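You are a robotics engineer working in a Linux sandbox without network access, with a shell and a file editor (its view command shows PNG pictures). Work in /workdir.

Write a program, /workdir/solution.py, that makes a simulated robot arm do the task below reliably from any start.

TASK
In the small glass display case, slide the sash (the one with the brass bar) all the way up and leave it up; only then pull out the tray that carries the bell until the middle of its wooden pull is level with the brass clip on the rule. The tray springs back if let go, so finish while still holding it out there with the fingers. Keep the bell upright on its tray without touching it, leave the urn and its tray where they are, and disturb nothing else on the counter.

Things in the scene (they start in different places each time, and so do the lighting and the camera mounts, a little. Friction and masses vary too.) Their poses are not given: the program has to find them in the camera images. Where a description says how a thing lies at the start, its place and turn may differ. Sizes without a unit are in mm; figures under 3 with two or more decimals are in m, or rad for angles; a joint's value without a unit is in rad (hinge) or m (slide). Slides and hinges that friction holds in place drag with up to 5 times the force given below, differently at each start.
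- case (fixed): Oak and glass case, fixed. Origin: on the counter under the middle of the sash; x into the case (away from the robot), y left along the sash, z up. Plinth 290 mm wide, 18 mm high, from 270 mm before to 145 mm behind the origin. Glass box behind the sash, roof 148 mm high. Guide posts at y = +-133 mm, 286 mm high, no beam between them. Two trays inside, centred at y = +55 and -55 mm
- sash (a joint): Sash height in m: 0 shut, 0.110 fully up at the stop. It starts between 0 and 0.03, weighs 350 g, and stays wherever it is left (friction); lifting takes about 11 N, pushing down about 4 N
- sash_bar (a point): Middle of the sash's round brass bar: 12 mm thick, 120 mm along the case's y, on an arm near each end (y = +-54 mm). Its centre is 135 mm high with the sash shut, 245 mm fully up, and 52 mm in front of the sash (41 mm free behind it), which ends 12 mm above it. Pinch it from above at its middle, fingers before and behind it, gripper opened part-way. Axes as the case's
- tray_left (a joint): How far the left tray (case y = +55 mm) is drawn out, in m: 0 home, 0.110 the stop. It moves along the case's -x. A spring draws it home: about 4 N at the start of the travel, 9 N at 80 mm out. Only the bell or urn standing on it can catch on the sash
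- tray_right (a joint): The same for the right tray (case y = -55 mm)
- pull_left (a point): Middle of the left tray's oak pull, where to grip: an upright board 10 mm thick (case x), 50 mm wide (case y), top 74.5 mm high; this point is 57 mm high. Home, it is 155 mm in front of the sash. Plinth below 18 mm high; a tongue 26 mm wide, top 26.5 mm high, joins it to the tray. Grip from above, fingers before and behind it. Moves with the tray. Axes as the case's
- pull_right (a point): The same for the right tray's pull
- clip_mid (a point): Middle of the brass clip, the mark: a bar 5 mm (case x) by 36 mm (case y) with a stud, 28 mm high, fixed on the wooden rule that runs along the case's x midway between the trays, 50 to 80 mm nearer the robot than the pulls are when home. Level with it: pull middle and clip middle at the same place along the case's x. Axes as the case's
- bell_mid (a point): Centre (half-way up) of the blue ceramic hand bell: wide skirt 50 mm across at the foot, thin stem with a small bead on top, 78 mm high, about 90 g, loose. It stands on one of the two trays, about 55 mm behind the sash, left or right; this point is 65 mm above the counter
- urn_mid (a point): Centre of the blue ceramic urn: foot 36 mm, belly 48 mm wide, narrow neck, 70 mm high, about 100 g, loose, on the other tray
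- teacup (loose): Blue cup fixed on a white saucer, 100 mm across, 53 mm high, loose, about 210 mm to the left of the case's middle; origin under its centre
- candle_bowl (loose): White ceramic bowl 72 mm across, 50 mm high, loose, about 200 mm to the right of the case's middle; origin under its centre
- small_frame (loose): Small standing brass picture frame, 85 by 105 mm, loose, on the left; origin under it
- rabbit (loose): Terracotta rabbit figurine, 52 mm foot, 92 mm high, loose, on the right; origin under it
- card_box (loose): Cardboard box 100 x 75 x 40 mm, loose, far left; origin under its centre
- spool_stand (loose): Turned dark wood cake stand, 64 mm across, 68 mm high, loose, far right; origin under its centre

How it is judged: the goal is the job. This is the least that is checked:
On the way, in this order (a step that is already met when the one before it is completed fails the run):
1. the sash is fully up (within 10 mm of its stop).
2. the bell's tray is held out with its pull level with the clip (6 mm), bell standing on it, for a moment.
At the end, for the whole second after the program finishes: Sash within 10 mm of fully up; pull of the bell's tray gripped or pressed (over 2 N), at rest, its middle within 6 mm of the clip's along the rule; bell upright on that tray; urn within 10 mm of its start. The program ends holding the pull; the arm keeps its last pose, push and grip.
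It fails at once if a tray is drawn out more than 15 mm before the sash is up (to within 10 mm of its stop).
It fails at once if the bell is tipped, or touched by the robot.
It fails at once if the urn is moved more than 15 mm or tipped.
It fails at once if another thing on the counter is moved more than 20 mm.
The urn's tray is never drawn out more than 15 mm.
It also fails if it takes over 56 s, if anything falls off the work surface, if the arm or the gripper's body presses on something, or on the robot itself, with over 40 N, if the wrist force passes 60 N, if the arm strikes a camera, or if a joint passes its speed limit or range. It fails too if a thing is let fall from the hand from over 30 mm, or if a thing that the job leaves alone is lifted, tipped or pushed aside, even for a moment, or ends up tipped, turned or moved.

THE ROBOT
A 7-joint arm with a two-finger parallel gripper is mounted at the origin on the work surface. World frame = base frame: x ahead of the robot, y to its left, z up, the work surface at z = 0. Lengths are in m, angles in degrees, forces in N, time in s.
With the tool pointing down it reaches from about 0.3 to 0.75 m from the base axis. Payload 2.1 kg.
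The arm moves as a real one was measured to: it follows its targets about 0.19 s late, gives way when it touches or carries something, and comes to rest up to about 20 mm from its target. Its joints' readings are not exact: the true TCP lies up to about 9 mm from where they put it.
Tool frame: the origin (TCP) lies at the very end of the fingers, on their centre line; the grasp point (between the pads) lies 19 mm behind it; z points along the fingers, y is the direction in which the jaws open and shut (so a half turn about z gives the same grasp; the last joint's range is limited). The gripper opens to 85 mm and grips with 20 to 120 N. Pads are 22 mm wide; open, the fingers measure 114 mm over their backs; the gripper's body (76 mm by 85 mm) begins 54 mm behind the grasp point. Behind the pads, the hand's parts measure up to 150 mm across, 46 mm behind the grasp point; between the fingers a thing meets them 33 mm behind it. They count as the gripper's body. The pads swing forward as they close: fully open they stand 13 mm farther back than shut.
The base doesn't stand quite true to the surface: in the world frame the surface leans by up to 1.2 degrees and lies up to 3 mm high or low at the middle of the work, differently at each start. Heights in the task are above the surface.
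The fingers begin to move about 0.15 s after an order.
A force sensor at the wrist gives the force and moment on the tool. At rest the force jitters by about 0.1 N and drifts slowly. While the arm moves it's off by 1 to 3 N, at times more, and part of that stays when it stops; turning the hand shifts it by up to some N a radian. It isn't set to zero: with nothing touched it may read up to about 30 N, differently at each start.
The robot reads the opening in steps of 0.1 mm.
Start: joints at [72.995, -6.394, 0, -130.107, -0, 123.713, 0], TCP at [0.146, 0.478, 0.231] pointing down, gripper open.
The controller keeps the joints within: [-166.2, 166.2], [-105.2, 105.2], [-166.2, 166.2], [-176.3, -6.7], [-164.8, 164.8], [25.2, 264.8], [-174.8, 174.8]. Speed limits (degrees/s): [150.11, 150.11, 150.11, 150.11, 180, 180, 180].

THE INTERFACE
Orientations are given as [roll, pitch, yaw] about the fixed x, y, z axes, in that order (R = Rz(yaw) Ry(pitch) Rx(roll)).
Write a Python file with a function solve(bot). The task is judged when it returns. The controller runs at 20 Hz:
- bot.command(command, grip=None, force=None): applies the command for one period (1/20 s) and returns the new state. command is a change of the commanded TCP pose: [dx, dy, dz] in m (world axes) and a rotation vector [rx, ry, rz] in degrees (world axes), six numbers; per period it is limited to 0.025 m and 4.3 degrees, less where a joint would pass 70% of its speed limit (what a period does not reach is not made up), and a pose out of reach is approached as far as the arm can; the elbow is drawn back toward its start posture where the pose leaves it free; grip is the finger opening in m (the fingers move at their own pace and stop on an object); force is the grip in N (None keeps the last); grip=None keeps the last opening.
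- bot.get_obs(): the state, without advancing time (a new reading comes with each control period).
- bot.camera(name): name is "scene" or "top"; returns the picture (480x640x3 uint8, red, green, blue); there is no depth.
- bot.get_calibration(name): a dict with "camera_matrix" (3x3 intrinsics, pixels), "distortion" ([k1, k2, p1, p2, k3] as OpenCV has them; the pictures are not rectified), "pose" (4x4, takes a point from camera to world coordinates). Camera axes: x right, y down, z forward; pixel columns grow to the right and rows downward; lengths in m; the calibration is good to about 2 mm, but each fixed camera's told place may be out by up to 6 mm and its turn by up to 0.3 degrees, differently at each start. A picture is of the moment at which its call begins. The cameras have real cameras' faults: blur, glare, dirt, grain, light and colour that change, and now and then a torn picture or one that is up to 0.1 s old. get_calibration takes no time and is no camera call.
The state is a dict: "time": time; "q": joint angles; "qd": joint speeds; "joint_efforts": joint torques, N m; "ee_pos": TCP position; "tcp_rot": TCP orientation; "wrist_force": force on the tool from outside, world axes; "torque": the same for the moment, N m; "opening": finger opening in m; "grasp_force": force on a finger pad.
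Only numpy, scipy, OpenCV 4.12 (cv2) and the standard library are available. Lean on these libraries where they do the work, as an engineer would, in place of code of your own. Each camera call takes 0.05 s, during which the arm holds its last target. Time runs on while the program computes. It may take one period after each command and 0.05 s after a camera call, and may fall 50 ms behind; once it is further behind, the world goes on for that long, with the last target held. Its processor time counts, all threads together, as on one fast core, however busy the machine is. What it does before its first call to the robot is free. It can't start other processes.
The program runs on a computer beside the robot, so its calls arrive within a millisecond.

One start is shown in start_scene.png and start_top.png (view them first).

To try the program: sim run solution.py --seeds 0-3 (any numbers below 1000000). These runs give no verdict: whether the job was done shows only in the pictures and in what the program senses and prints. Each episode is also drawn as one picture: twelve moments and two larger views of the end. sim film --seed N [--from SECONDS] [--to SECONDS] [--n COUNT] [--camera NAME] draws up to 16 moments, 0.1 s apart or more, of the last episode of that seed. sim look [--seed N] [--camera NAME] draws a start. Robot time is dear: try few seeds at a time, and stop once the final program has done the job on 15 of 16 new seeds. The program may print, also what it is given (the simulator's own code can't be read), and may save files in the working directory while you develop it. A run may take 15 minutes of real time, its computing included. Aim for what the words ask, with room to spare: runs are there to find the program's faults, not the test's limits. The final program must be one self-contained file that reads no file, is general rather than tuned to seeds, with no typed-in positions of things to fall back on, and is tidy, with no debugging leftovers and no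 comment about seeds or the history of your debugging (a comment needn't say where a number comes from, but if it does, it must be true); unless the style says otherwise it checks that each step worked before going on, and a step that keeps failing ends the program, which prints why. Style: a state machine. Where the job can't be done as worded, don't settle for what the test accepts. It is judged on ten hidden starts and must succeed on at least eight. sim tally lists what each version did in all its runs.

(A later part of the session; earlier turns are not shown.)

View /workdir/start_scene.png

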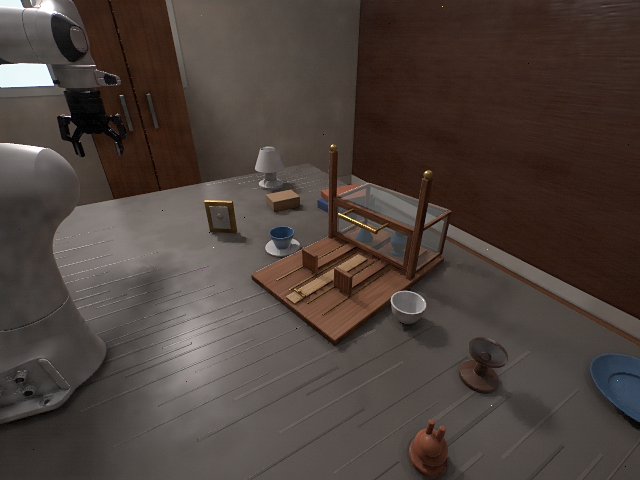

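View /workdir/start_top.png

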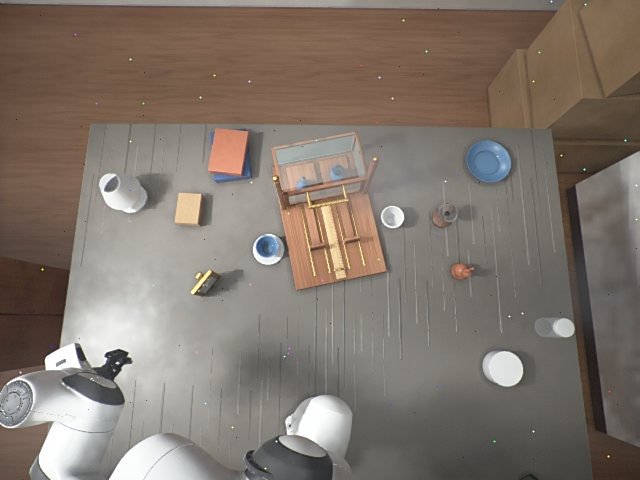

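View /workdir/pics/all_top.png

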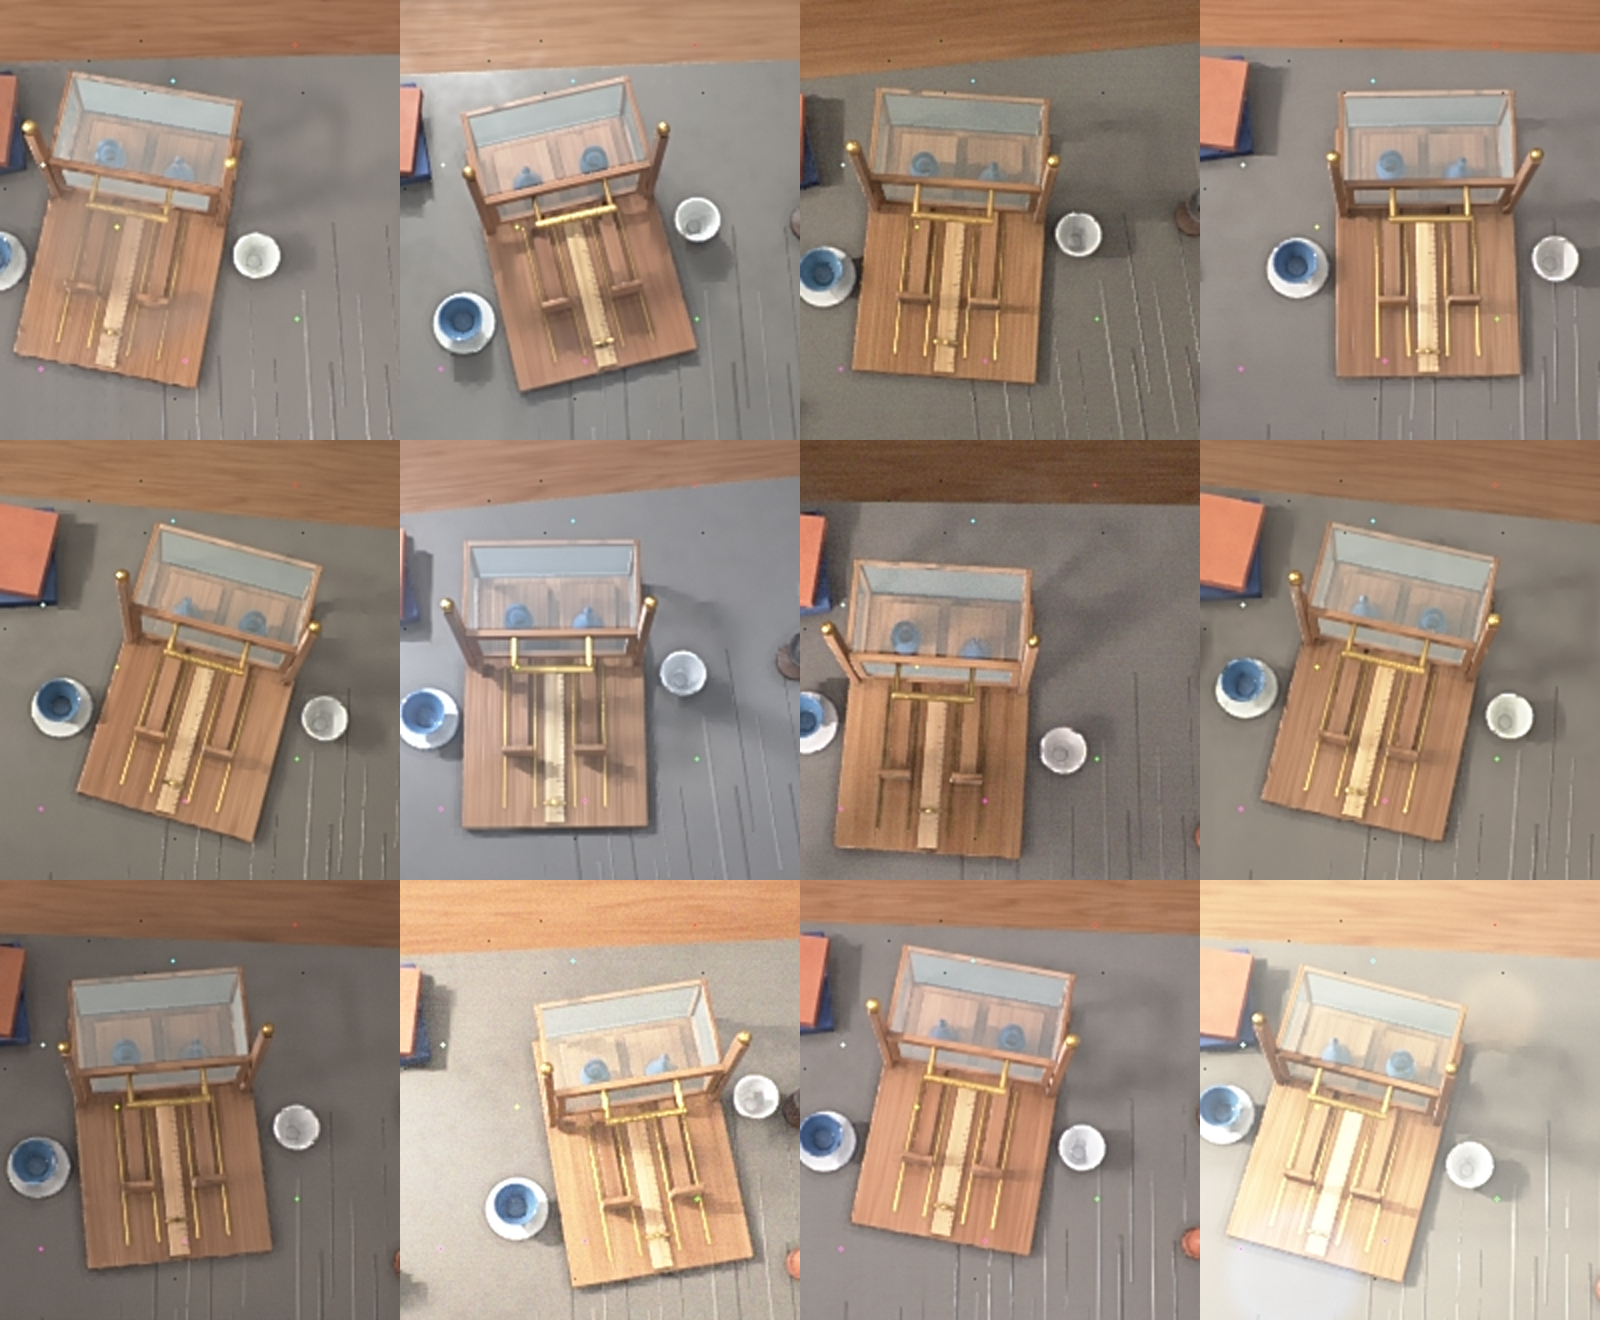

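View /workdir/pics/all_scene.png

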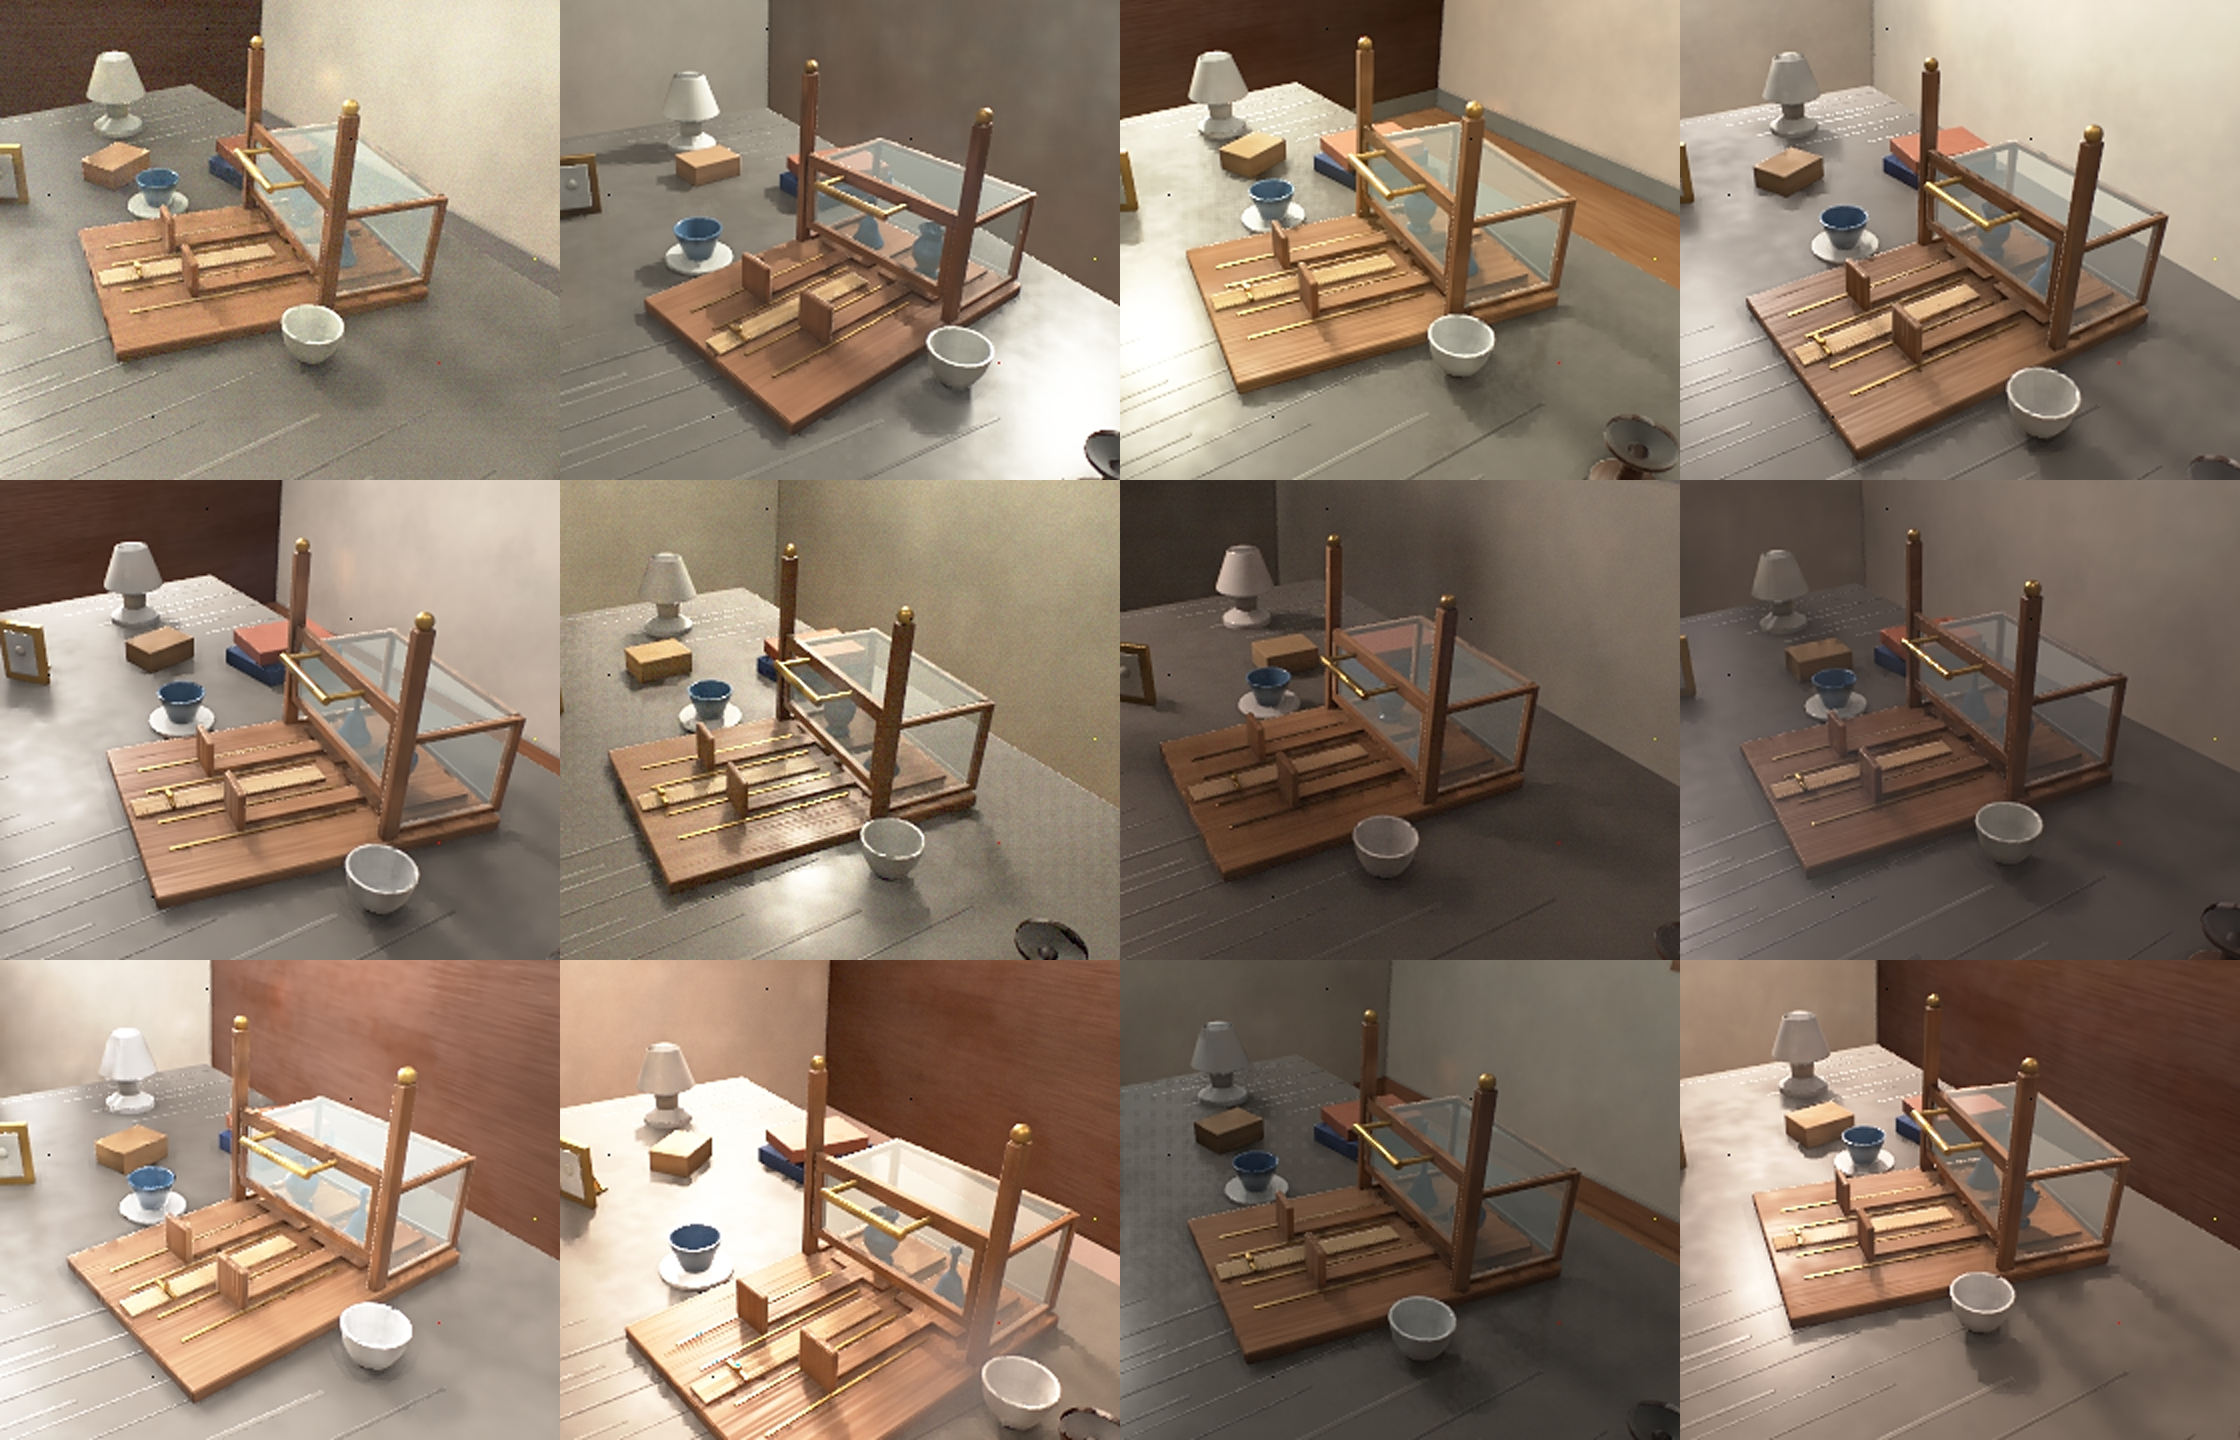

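```bash
cd /workdir; cat > v2.py <<'E'
import pickle,numpy as np,cv2
d=pickle.load(open('data/s3.pkl','rb'))
for c,(x0,y0,w,h) in dict(top=(280,130,140,170),scene=(240,135,240,225)).items():
    im=np.mean(d[c],0).astype(np.uint8)[y0:y0+h,x0:x0+w,::-1]
    cv2.imwrite(f'pics/z_{c}.png',cv2.resize(im,None,fx=7,fy=7,interpolation=cv2.INTER_CUBIC))
for s in range(12):
    d=pickle.load(open(f'data/s{s}.pkl','rb'))
    for c in ('top','scene'):
        a=np.array(d[c],float); m=np.median(a,0)
        print(s,c,np.round([np.abs(x-m).mean() for x in a],1), np.round(a.mean((1,2,3))))
E
python3 v2.py
```

View /workdir/pics/z_top.png

View /workdir/pics/z_scene.png

```text
0 top [0.7 0.7 1.9 1.  1.3 1.6 3.7 0.7] [120. 120. 122. 121. 122. 119. 117. 120.]
0 scene [ 9.  11.6  8.4  9.7 12.4  8.2 11.7  9.4] [146. 145. 145. 146. 135. 146. 144. 144.]
1 top [1.8 0.7 0.7 0.7 0.7 2.1 2.5 0.7] [119. 121. 121. 121. 121. 119. 123. 121.]
1 scene [ 2.3 15.9 32.4 19.1  7.2  2.   2.6  1.9] [120. 106. 154. 141. 129. 120. 120. 120.]
2 top [4.4 4.6 4.9 5.8 4.1 4.3 4.3 4.6] [ 99. 102.  97. 105. 100.  99. 100. 103.]
2 scene [17.7  2.3  3.6  3.3  3.6  3.9  6.6 25. ] [105. 120. 126. 126. 126. 119. 116. 148.]
3 top [3.7 1.5 1.4 1.5 1.4 3.8 1.9 2.1] [122. 126. 125. 126. 126. 121. 127. 127.]
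3 scene [ 1.6 12.2  8.8  2.   2.   1.3  2.4  1.6] [132. 145. 124. 132. 134. 133. 134. 134.]
4 top [2.7 3.6 2.1 3.4 3.2 2.2 3.7 2.9] [106. 108. 107. 105. 109. 107. 107. 109.]
4 scene [ 2.8 11.6  2.9  3.7 20.7  2.5  6.4  4.1] [121. 135. 121. 121. 144. 121. 120. 120.]
5 top [1.6 2.2 0.7 0.7 0.7 3.  0.7 8.1] [133. 133. 135. 135. 135. 132. 135. 143.]
5 scene [ 6.8 21.  40.  15.6  4.8 12.2  6.9  7.1] [117. 143. 162. 137. 121. 110. 117. 116.]
6 top [4.8 5.2 5.2 5.6 5.  5.  5.2 4.9] [111. 113. 110. 115. 112. 114. 112. 111.]
6 scene [18.9  3.1 12.8 12.   3.2  8.3  8.1  2.2] [ 68.  84. 100.  99.  84.  95.  79.  89.]
7 top [0.8 0.8 1.  0.8 0.8 0.8 1.7 3.6] [118. 117. 117. 118. 118. 118. 119. 114.]
7 scene [ 0.5 14.6  0.4  0.6  0.5  0.6  0.7  0.4] [81. 66. 80. 81. 80. 80. 81. 80.]
8 top [3.2 4.7 3.8 4.3 3.6 2.8 4.5 3.2] [86. 85. 90. 83. 87. 86. 85. 87.]
8 scene [0.1 0.1 0.1 0.1 0.1 0.1 3.2 0.1] [162. 162. 162. 162. 162. 162. 166. 162.]
9 top [6.1 6.2 6.  6.  6.  6.9 6.1 6.4] [164. 165. 163. 164. 163. 159. 164. 166.]
9 scene [ 2.2  2.1 28.7 13.1  2.3  1.4  2.4 20.6] [128. 128. 159. 143. 128. 129. 128. 151.]
10 top [1.6 1.6 4.2 1.7 1.7 2.3 1.6 1.6] [125. 124. 121. 126. 126. 127. 124. 124.]
10 scene [ 0.6  0.6  5.8  0.5  0.5 31.6  0.5 20.5] [ 80.  80.  74.  80.  80. 112.  80.  60.]
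11 top [11.9 18.   9.3 14.4 15.2  9.1 17.5 12.2] [181. 181. 176. 179. 169. 178. 176. 173.]
11 scene [ 0.1  0.1  0.1  0.1  0.1 11.1 16.9  5. ] [ 95.  95.  95.  95.  95.  84. 112. 100.]
```

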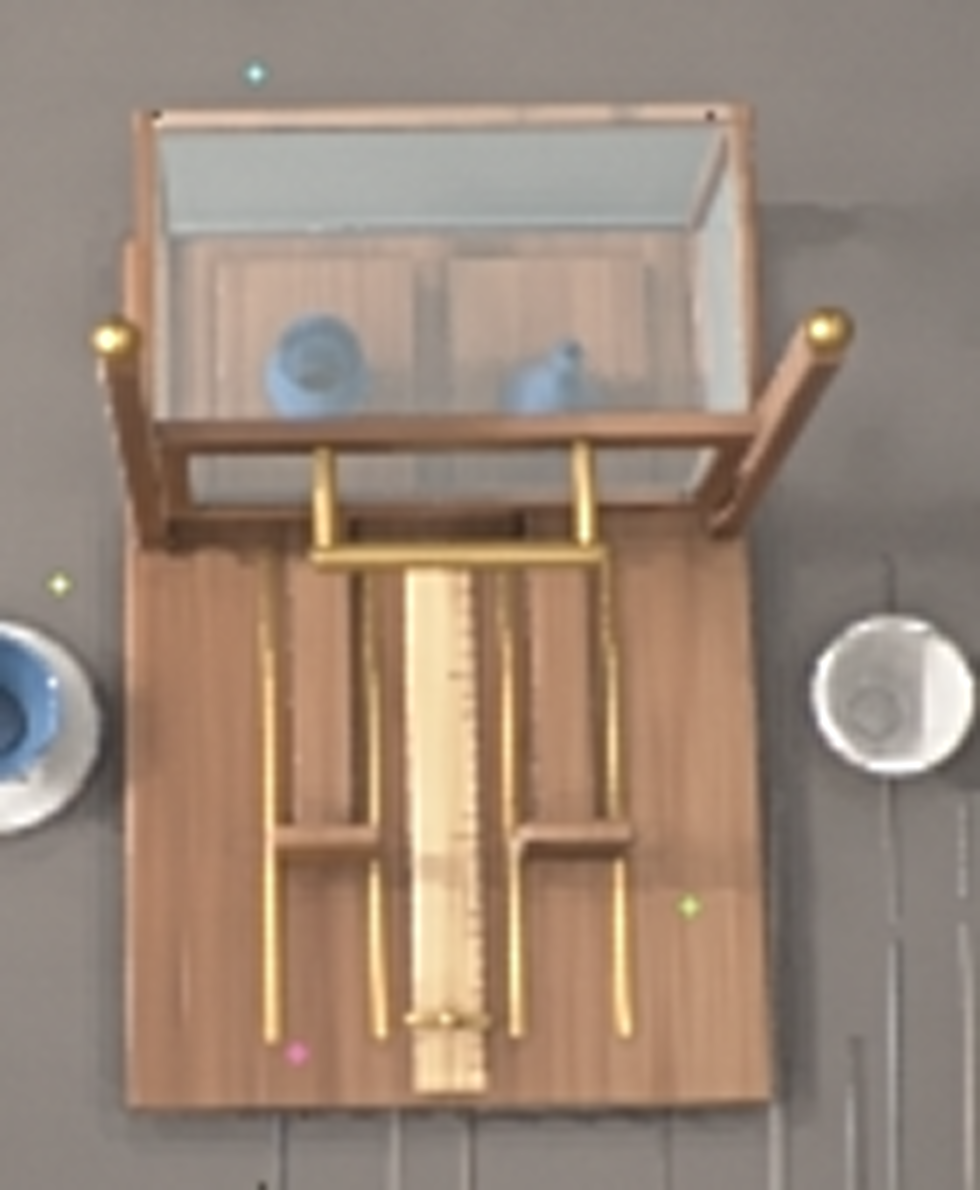

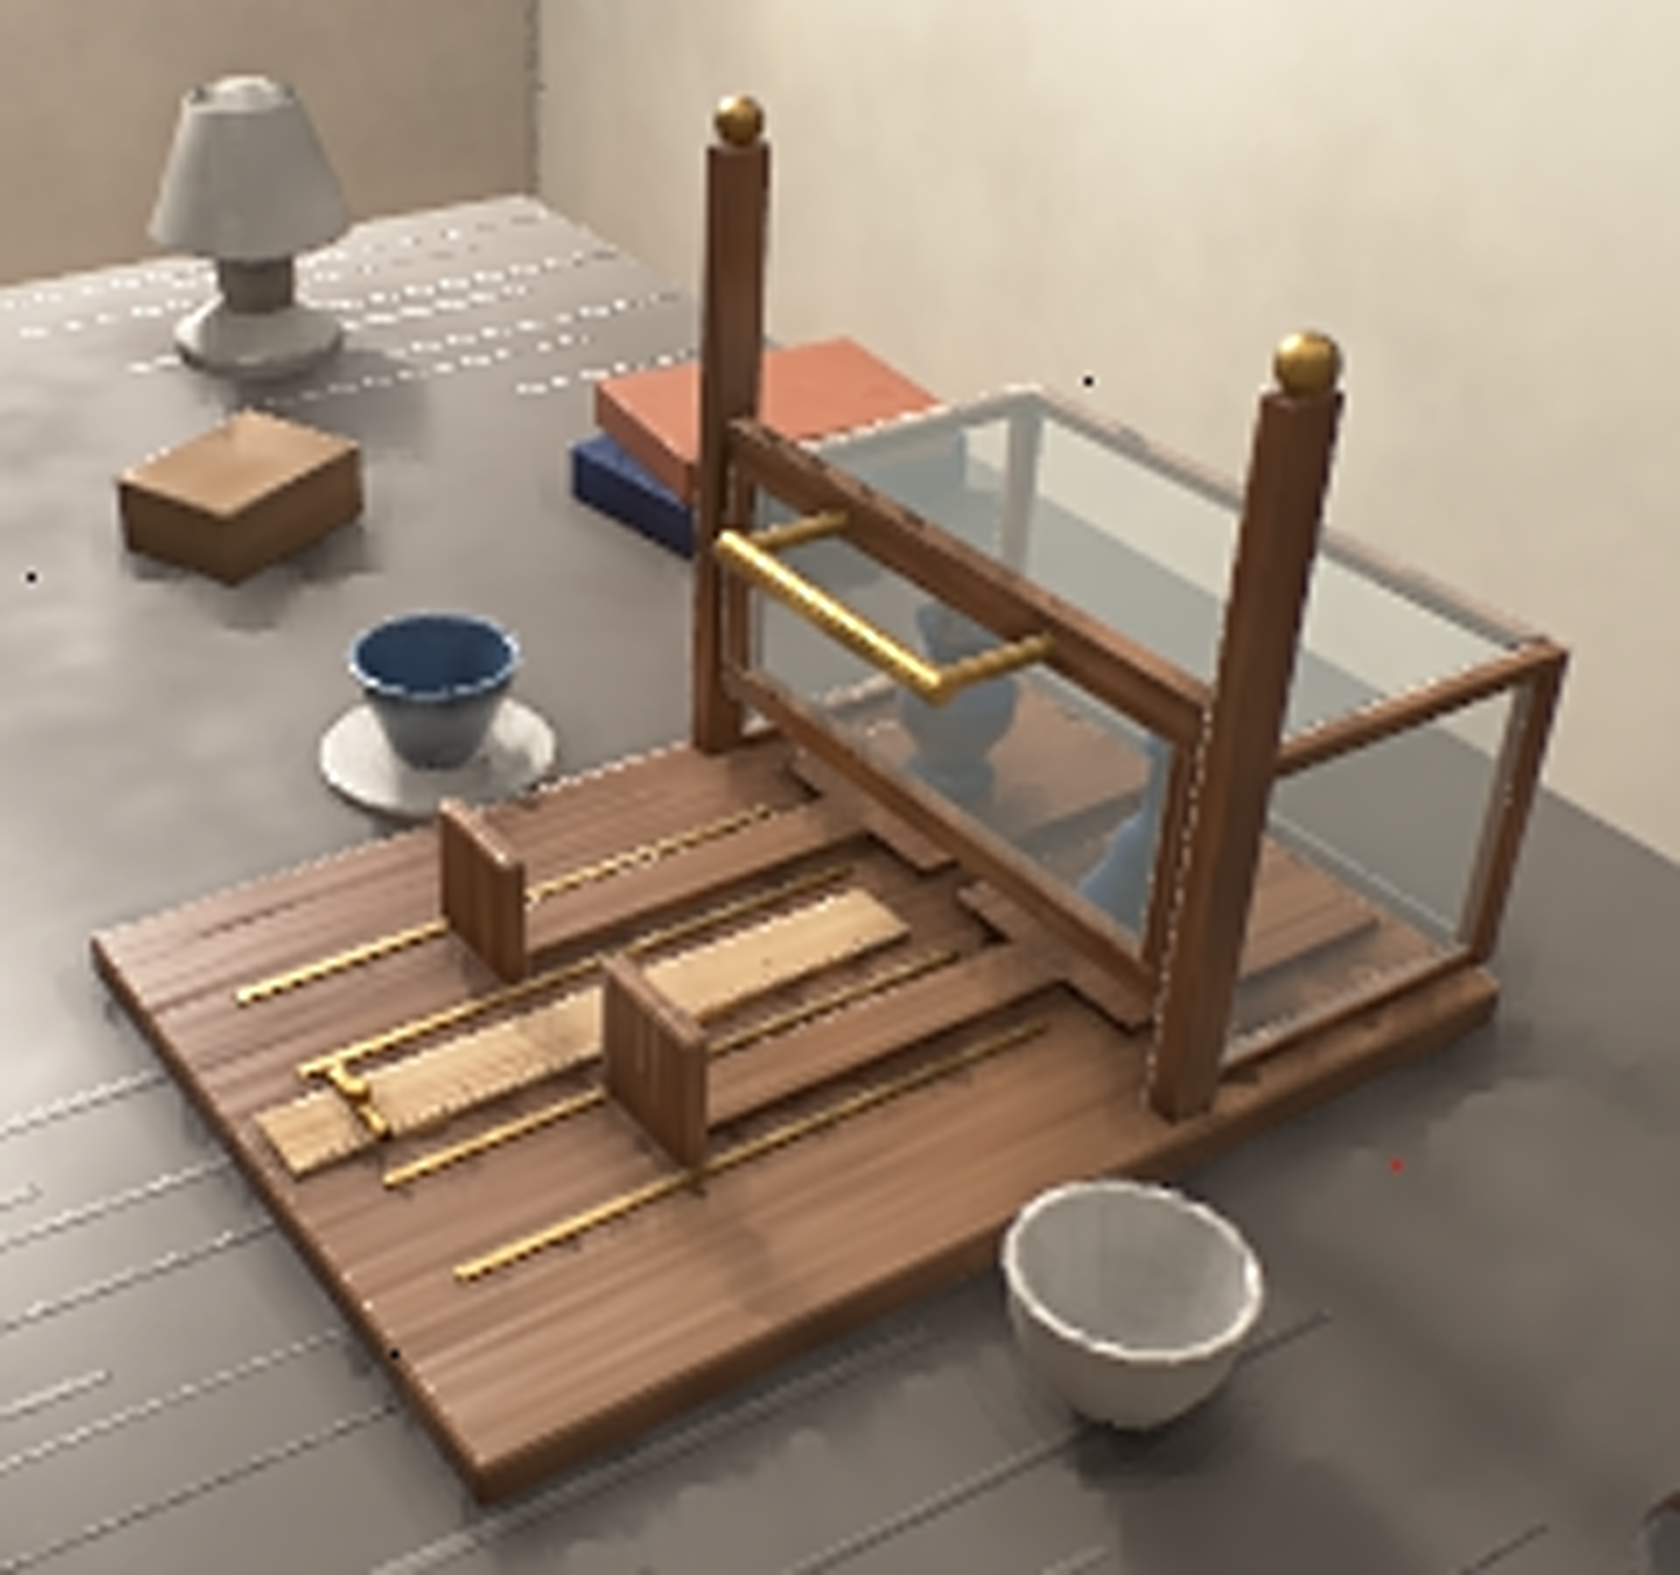

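```bash
cd /workdir; cat > tri.py <<'E'
import pickle,numpy as np,cv2
from scipy.optimize import least_squares
from scipy.spatial.transform import Rotation as Ro
d=pickle.load(open('data/s3.pkl','rb'))
off=dict(top=(280,130),scene=(240,135))
def px(c,p): return (np.array(p)+.5)/7-.5+off[c]
N=None
pts={'pFL':((128,1105),(92,940),(-270,145,18)),'pFR':((770,1100),(483,1470),(-270,-145,18)),'pBR':(N,(1497,985),(145,-145,18)),'pBL':((126,240),N,(145,145,18)),
'ballL':((116,338),(739,120),(N,133,N)),'ballR':((828,328),(1308,362),(N,-133,N)),
'ruleNL':((415,1091),(252,1113),(N,N,N)),'ruleNR':((487,1090),(300,1172),(N,N,N)),'ruleFL':(N,(862,890),(N,15,N)),'ruleFR':(N,(908,930),(N,-15,N)),
'r1':((272,1043),(238,999),(N,N,N)),'r2':((381,1037),(300,1073),(N,N,N)),'r3':((517,1037),(386,1184),(N,N,N)),'r4':((626,1035),(457,1277),(N,N,N)),
'r4f':(N,(1048,1027),(N,-79,N)),
'roofBR':((750,103),(1567,652),(N,N,N)),'roofBL':((135,110),(1030,382),(N,N,N)),
'barL':((312,556),(722,541),(N,N,N)),'barR':((608,553),(945,692),(N,N,N)),
'pullLL':((277,835),(450,803),(-155,80,74.5)),'pullLR':((380,835),(515,862),(-155,30,74.5)),'pullRL':((522,832),(612,958),(-155,-30,74.5)),'pullRR':((632,832),(697,1030),(-155,-80,74.5)),
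'clip':((447,1019),(350,1083),(N,N,N)),'postRfoot':(N,(1172,1120),(N,N,18)),'postRfoot2':(N,(1212,1108),(N,N,18)),'postRfoot3':(N,(1150,1100),(N,N,18)),
'postRtop':(N,(1283,402),(N,N,286)),'postRtop2':(N,(1342,395),(N,N,286)),'postRtop3':(N,(1262,393),(N,N,286)),
'bead':((570,350),(1158,742),(N,N,N)),'urnrim':((317,355),(955,618),(N,N,N)),
'trayRB':((645,255),(1377,918),(N,N,N)),'trayRF':(N,(1135,1022),(N,N,26.5)),
}
def proj(c,P,x):
    cal=d['cal_'+c]; T=np.linalg.inv(cal['pose'])
    W=Ro.from_rotvec(x[3:6]).apply(P/1000)+x[:3]
    C=W@T[:3,:3].T+T[:3,3]
    e=x[6:12] if c=='top' else x[12:18]
    C=Ro.from_rotvec(e[3:]).apply(C)+e[:3]
    return cv2.projectPoints(C.reshape(1,3),np.zeros(3),np.zeros(3),cal['camera_matrix'],cal['distortion'])[0].ravel()
free=[(k,i) for k,v in pts.items() for i in range(3) if v[2][i] is None]
def P(k,x): return np.array([x[18+free.index((k,i))] if v is None else v for i,v in enumerate(pts[k][2])],float)
def res(x):
    r=[]
    for k,v in pts.items():
        for c,p in zip(('top','scene'),v[:2]):
            if p: r+=list((proj(c,P(k,x),x)-px(c,p))/.4)
    return np.r_[r,x[6:18]/np.tile([.003]*3+[.003]*3,2),x[2]/.003,x[3:5]/.012]
x=np.r_[.65,0,0,0,0,0,np.zeros(12+len(free))]
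s=least_squares(res,x,x_scale='jac');x=s.x
print(x[:18].round(4),s.cost)
for k in pts: print(k,P(k,x).round(1))
E
python3 tri.py
```

```text
[ 6.623e-01 -5.510e-02 -3.000e-03  4.000e-04 -2.020e-02  3.660e-02
  3.400e-03  6.000e-04  8.000e-04  3.000e-04  3.100e-03  2.000e-03
 -1.400e-03  1.000e-04  3.700e-03 -1.100e-03 -2.300e-03 -1.300e-03] 30.11304265361481
pFL [-270.  145.   18.]
pFR [-270. -145.   18.]
pBR [ 145. -145.   18.]
pBL [145. 145.  18.]
ballL [  0.7 133.  280.7]
ballR [   2.3 -133.   278.5]
ruleNL [-264.    16.3   24.5]
ruleNR [-263.1  -16.4   23.4]
ruleFL [-15.4  15.   22.6]
ruleFR [-17.7 -15.   23.5]
r1 [-240.8   80.1   19.9]
r2 [-239.6   31.1   20.5]
r3 [-239.7  -30.6   18.5]
r4 [-240.6  -79.4   19.5]
r4f [ -6.8 -79.   17.4]
roofBR [ 153.5 -133.5  144.4]
roofBL [153.3 133.4 147.4]
barL [-52.1  60.4 158. ]
barR [-52.6 -62.3 157. ]
pullLL [-155.    80.    74.5]
pullLR [-155.    30.    74.5]
pullRL [-155.   -30.    74.5]
pullRR [-155.   -80.    74.5]
clip [-234.1    2.2   34.2]
postRfoot [  -5.8 -138.    18. ]
postRfoot2 [   9.7 -140.5   18. ]
postRfoot3 [  -4.8 -126.8   18. ]
postRtop [ -38.3 -161.8  286. ]
postRtop2 [ -22.2 -166.5  286. ]
postRtop3 [ -38.5 -154.8  286. ]
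bead [ 54.9 -54.9 100.9]
urnrim [56.  56.4 98.9]
trayRB [ 129.8 -101.2   25.8]
trayRF [  11.6 -100.8   26.5]
```

```bash
cd /workdir; cat > vis.py <<'E'
import itertools
import cv2
import numpy as np
from scipy.optimize import least_squares
from scipy.spatial.transform import Rotation

cv2.setNumThreads(1)
MM = 1e-3

def box(x0, x1, y0, y1, z0, z1):
    return np.sort(np.array([[x0, y0, z0], [x1, y1, z1]], float), axis=0) * MM

D = dict(rx0=-264, rx1=-16, ry=16, rz=23.5, px0=-8, px1=8, py0=126, py1=140, pz=270,
         bx=145, by=135, bz=148, bt=8, raily=24.5, railz=19.5, railx=-240, sy=125,sx=5)

def solids(D):
    s = {'plinth': box(-270, 145, -145, 145, 0, 18), 'rule': box(D['rx0'], D['rx1'], -D['ry'], D['ry'], 18, D['rz']),
         'back': box(D['bx']-D['bt'], D['bx'], -D['by'], D['by'], D['bz']-D['bt'], D['bz'])}
    for k in (1, -1):
        s['post%d' % k] = box(D['px0'], D['px1'], k*D['py0'], k*D['py1'], 18, D['pz'])
        s['pull%d' % k] = box(-160, -150, k*30, k*80, 24, 74.5)
        s['side%d' % k] = box(D['px1'], D['bx'], k*(D['by']-D['bt']), k*D['by'], D['bz']-D['bt'], D['bz'])
        s['corner%d' % k] = box(D['bx']-D['bt'], D['bx'], k*(D['by']-D['bt']), k*D['by'], 18, D['bz'])
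    return s

class View:
    def __init__(self, cal, frames):
        self.K, self.dist, self.pose = cal['camera_matrix'], cal['distortion'], cal['pose']
        f = np.array(frames, np.float32)
        self.rgb = f.mean(0)
        lg = np.log(self.rgb + 12)
        r, g, b = np.moveaxis(lg, 2, 0)
        self.feat = np.dstack([(r+g+b)/3, 1.5*(r-b), 1.5*(g-(r+b)/2)])
    def project(self, T, pts):
        c = pts @ T[:3, :3].T + T[:3, 3]
        x, y = c[..., 0]/c[..., 2], c[..., 1]/c[..., 2]
        k1, k2, p1, p2, k3 = self.dist
        r2 = x*x+y*y
        f = 1+r2*(k1+r2*(k2+r2*k3))
        u = x*f+2*p1*x*y+p2*(r2+2*x*x); v = y*f+p1*(r2+2*y*y)+2*p2*x*y
        return np.stack([u*self.K[0, 0]+self.K[0, 2], v*self.K[1, 1]+self.K[1, 2]], -1)

def sample(img, uv):
    m = uv.reshape(-1, uv.shape[-2], 2).astype(np.float32)
    out = cv2.remap(img, m, None, cv2.INTER_CUBIC, borderMode=cv2.BORDER_REPLICATE)
    return out.reshape(uv.shape[:-1] + img.shape[2:])

def rigid(p):
    T = np.eye(4); T[:3, :3] = Rotation.from_rotvec(p[3:]).as_matrix(); T[:3, 3] = p[:3]
    return T

def coarse(top):
    cell = 0.005
    xs, ys = np.arange(0.2, 0.95, cell), np.arange(-0.5, 0.5, cell)
    g = np.stack(np.meshgrid(xs, ys, [0.018], indexing='ij'), -1)[:, :, 0]
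    plan = sample(cv2.GaussianBlur(top.feat, (0, 0), 0.8), top.project(np.linalg.inv(top.pose), g))
    red = np.ascontiguousarray(plan[..., 1])
    h = np.arange(-44, 45)*cell
    X, Y = np.meshgrid(h, h, indexing='ij')
    best = (-1,)
    for yaw in np.radians(np.arange(-45, 45.1, 2)):
        c, s = np.cos(yaw), np.sin(yaw)
        u, v = c*X+s*Y-0.16, -s*X+c*Y
        inside = (u > -.27) & (abs(v) < .145)
        mask = (u > -.30) & (u < -.02) & (abs(v) < .175)
        m = cv2.matchTemplate(red, inside.astype(np.float32), cv2.TM_CCOEFF_NORMED, mask=mask.astype(np.float32))
        m[~np.isfinite(m)] = 0
        i, j = np.unravel_index(m.argmax(), m.shape)
        if m[i, j] > best[0]:
            best = (m[i, j], xs[i+44]+.16*c, ys[j+44]+.16*s, yaw)
    return best

def hidden(eye, pts, boxes):
    d = eye - pts
    d = np.where(abs(d) < 1e-9, 1e-9, d)[..., None, :]
    B = np.array(boxes)
    t0, t1 = (B[:, 0]+2e-4-pts[..., None, :])/d, (B[:, 1]-2e-4-pts[..., None, :])/d
    lo, hi = np.minimum(t0, t1).max(-1), np.maximum(t0, t1).min(-1)
    return ((hi > lo) & (hi > 0)).any(-1)
E
cat > t1.py <<'E'
from vis import *
import pickle,time
for s in range(12):
    d=pickle.load(open(f'data/s{s}.pkl','rb'));t=time.process_time()
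    v=View(d['cal_top'],d['top']); print(s,np.round(coarse(v),3),time.process_time()-t)
E
python3 t1.py
```

```text
0 [ 0.89   0.686  0.044 -0.227] 0.22137956799999992
1 [0.959 0.677 0.006 0.192] 0.22173504999999993
2 [ 0.936  0.682  0.004 -0.192] 0.23423214999999997
3 [ 0.92   0.66  -0.062  0.017] 0.21527188499999994
4 [ 0.932  0.672 -0.036 -0.192] 0.21156983299999976
5 [ 0.93   0.654  0.016 -0.087] 0.2096296820000001
6 [ 0.938  0.625  0.047 -0.052] 0.2126114440000002
7 [ 0.937  0.669  0.006 -0.122] 0.22023773000000002
8 [ 0.942  0.669 -0.001  0.122] 0.20799332999999987
9 [ 0.887  0.654 -0.106  0.122] 0.21768980799999982
10 [ 0.929  0.678 -0.    -0.157] 0.22075974799999987
11 [ 0.735  0.657  0.044 -0.192] 0.2238117530000001
```

```bash
cd /workdir; cat >> vis.py <<'E'

def outline(b, eye):
    """Edges of a box that lie on its outline as seen from eye."""
    facing = np.array([eye < b[0], eye > b[1]])
    for a in range(3):
        u, v = (a+1) % 3, (a+2) % 3
        for i, j in itertools.product((0, 1), repeat=2):
            if facing[i, u] != facing[j, v]:
                e = b.copy(); e[:, u] = b[i, u]; e[:, v] = b[j, v]
                yield e

def lines(D, eye, sash):
    S = solids(D)
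    L = [(e, 0) for b in S.values() for e in outline(b, eye)]
    for y in (55+D['raily'], 55-D['raily'], -55+D['raily'], -55-D['raily']):
        L.append((box(D['railx'], -40, y, y, D['railz'], D['railz']), 1))
    return L

def occluders(D, sash):
    up = np.array([0, 0, sash])
    return list(solids(D).values()) + [box(-6, 6, -126, 126, 125, 147)+up, box(-6, 6, -126, 126, 27, 40)+up,
        box(-6,6,112,126,27,147)+up, box(-6,6,-112,-126,27,147)+up, box(-58, -46, -60, 60, 129, 141)+up]

def chunks(L, counts=None):
    P, kind, ns = [], [], []
    for i, (e, k) in enumerate(L):
        n = counts[i] if counts else max(int(np.linalg.norm(e[1]-e[0])/0.022), 0)
        ns.append(n)
        if n:
            t = ((np.arange(n*7)+.5)/(n*7)).reshape(n, 7, 1)
            P.append(e[0]+t*(e[1]-e[0])); kind += [k]*n
    return np.concatenate(P), np.array(kind), ns

def measure(view, T, P, kind, reach):
    uv = view.project(T, P)
    t = uv[:, -1]-uv[:, 0]; ln = np.linalg.norm(t, axis=1); t /= ln[:, None]
    n = t[:, ::-1]*[1, -1]
    off = np.arange(-reach-1.5, reach+1.51, .25)
    prof = sample(view.feat, uv[:, None]+off[None, :, None, None]*n[:, None, None]).mean(2)
    step = np.linalg.norm(prof[:, 9:-3]-prof[:, 3:-9], axis=2)
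    ridge = (prof[:, 6:-6]-(prof[:, 12:]+prof[:, :-12])/2) @ np.array([.7, .7, .7])
    s = np.where(kind[:, None] == 1, ridge, step)
    o = off[6:-6]
    k = (s*np.exp(-.5*(o/reach)**2)).argmax(1); r = np.arange(len(k))
    for _ in range(3):
        kk=np.clip(k[:,None]+[-1,0,1],0,len(o)-1); k=kk[r,s[r[:,None],kk].argmax(1)]
    ok = (k > 0) & (k < len(o)-1) & (ln > 2.5)
    k = np.clip(k, 1, len(o)-2)
    a, b, c = s[r, k-1], s[r, k], s[r, k+1]
    d = o[k]+.25*np.clip(.5*(a-c)/np.minimum(a-2*b+c, -1e-9), -1, 1)
    w = np.clip(b/.25, 0, 1)*ok*(b > .05)
    return uv[:, 3]+d[:, None]*n, n, w

def transforms(views, p):
    C = rigid(p[:6])
    return [np.linalg.inv(v.pose @ rigid(p[6+6*i:12+6*i])) @ C for i, v in enumerate(views)]

SIG = np.r_[1, 1, .003, .012, .012, 1, np.tile([.003]*3+[.0025]*3, 2)]

def fit(views, p, D, sash=.015, reaches=(5, 4, 3, 2, 1.5, 1.5)):
    for reach in reaches:
        M = []
        for v, T in zip(views, transforms(views, p)):
            eye = np.linalg.inv(T)[:3, 3]
            P, kind, ns = chunks(lines(D, eye, sash))
            q, n, w = measure(v, T, P, kind, reach)
            w = w*~hidden(eye, P, occluders(D, sash)).any(1)
            M.append((P[:, 3], q, n, w, eye, ns))
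        def res(p):
            r = [m[3]*((v.project(T, m[0])-m[1])*m[2]).sum(1)/.5 for v, T, m in zip(views, transforms(views, p), M)]
            r = np.concatenate(r); c = max(reach/2,1)
            return np.r_[np.sign(r)*c*np.sqrt(np.log1p((r/c)**2)), p/SIG]
        p = least_squares(res, p, x_scale=.01, max_nfev=6).x
    return p, M
E
cat > t2.py <<'E'
from vis import *
import pickle,time,sys
def load(s):
    d=pickle.load(open(f'data/s{s}.pkl','rb'))
    return [View(d['cal_'+c],d[c]) for c in ('top','scene')]
def overlay(v,T,m,k=4):
    uv=v.project(T,m[0]); c=(uv.min(0)+uv.max(0))/2; h=95 if v.K[0,0]>350 else 125
    x0,y0=(c-h).astype(int); im=cv2.resize(np.clip(v.rgb[y0:y0+2*h,x0:x0+2*h,::-1],0,255).astype(np.uint8),(900,900),interpolation=cv2.INTER_CUBIC); k=450/h
    for a,q,w in zip(uv,m[1],m[3]):
        if w>0:
            A,Q=[tuple((((z-[x0,y0])+.5)*k).astype(int)) for z in (a,q)]
            cv2.circle(im,A,2,(0,255,0),-1); cv2.line(im,A,Q,(255,0,0),2)
    return im
if __name__=='__main__':
    out=[];R={}
    for s in range(12):
        V=load(s);t=time.process_time(); c=coarse(V[0])
        p=np.r_[c[1],c[2],0,0,0,c[3],np.zeros(12)]
        p,M=fit(V,p,D); R[s]=p
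        print(s,(p*1000).round(1),round(time.process_time()-t,2))
        if s in(3,0): out.append(np.hstack([overlay(v,T,m) for v,T,m in zip(V,transforms(V,p),M)]))
    cv2.imwrite('pics/ov.png',np.vstack(out)); pickle.dump(R,open('data/poses.p','wb'))
E
export OMP_NUM_THREADS=1; python3 -c "
import numpy as np;np.set_printoptions(linewidth=200,suppress=True);exec(open('t2.py').read())"
```

View /workdir/pics/ov.png

```text
0 [ 684.    37.2    5.7    1.1    2.8 -222.4    3.4    3.6    1.6   -2.4    1.8    2.     1.2    0.5    5.6   -2.1   -0.9   -0.8] 0.43
1 [684.8   2.5  -5.2   2.8  11.4 199.2   2.4  -2.3  -5.9   3.2   2.2  -0.1  -2.    0.1   2.1  -0.   -1.3   0.3] 0.42
2 [ 678.2    3.1    2.8    8.3   -0.1 -186.8   -1.     4.4    3.4   -2.4    1.2    0.     3.7   -1.6   -0.3    1.7    0.5    1.5] 0.43
3 [662.4 -56.3   0.8   3.5 -15.5  35.7  -3.4   0.7   4.5  -0.6  -1.1  -3.3   1.6  -1.6  -4.6   2.5   2.4   3.1] 0.43
4 [ 676.   -35.1    0.4   -9.2   20.  -193.5   -0.8    1.    -1.3   -0.8    1.4   -1.     1.5    1.2    0.7    1.9    1.     0.8] 0.43
5 [ 662.1   13.1   -4.1   13.5   -5.5 -103.1   -1.3   -0.6   -4.8    2.5   -0.    -1.     0.8    1.2   -0.5   -0.7    0.1    2.1] 0.42
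6 [628.8  47.4   4.8  -8.9  17.  -58.3  -0.2   0.5   4.1   0.1  -0.9   1.7  -0.2   0.7   0.1  -1.2  -1.2  -1.1] 0.42
7 [ 672.2   10.3    0.6   14.7   -0.6 -124.6   -3.9   -1.1    4.1   -0.8   -2.     1.     0.7   -0.7   -5.3    1.6   -0.3   -1.5] 0.43
8 [675.8   3.2   0.9  -2.5  -0.7 124.7  -1.9  -0.4   4.6   2.   -1.   -1.3  -0.3  -2.1  -3.6   1.   -0.    2.3] 0.42
9 [ 651.8 -101.9    1.4   -5.5   11.2  119.3    0.2    3.9    0.9   -1.6    0.2   -0.1    3.1   -1.1    1.5    0.5    1.2    1.1] 0.42
10 [ 683.2   -0.1    1.2    6.5   20.8 -157.1   -1.7   -0.8    0.9    1.9    0.3   -1.8    0.1    1.3   -1.5    0.3    0.7    1.9] 0.41
11 [ 659.7   43.8   -0.2  -13.7   -7.5 -207.7    1.1    0.9    1.2   -0.4    0.4    1.1   -0.1   -2.     0.3    0.7   -1.1   -0.2] 0.38
```

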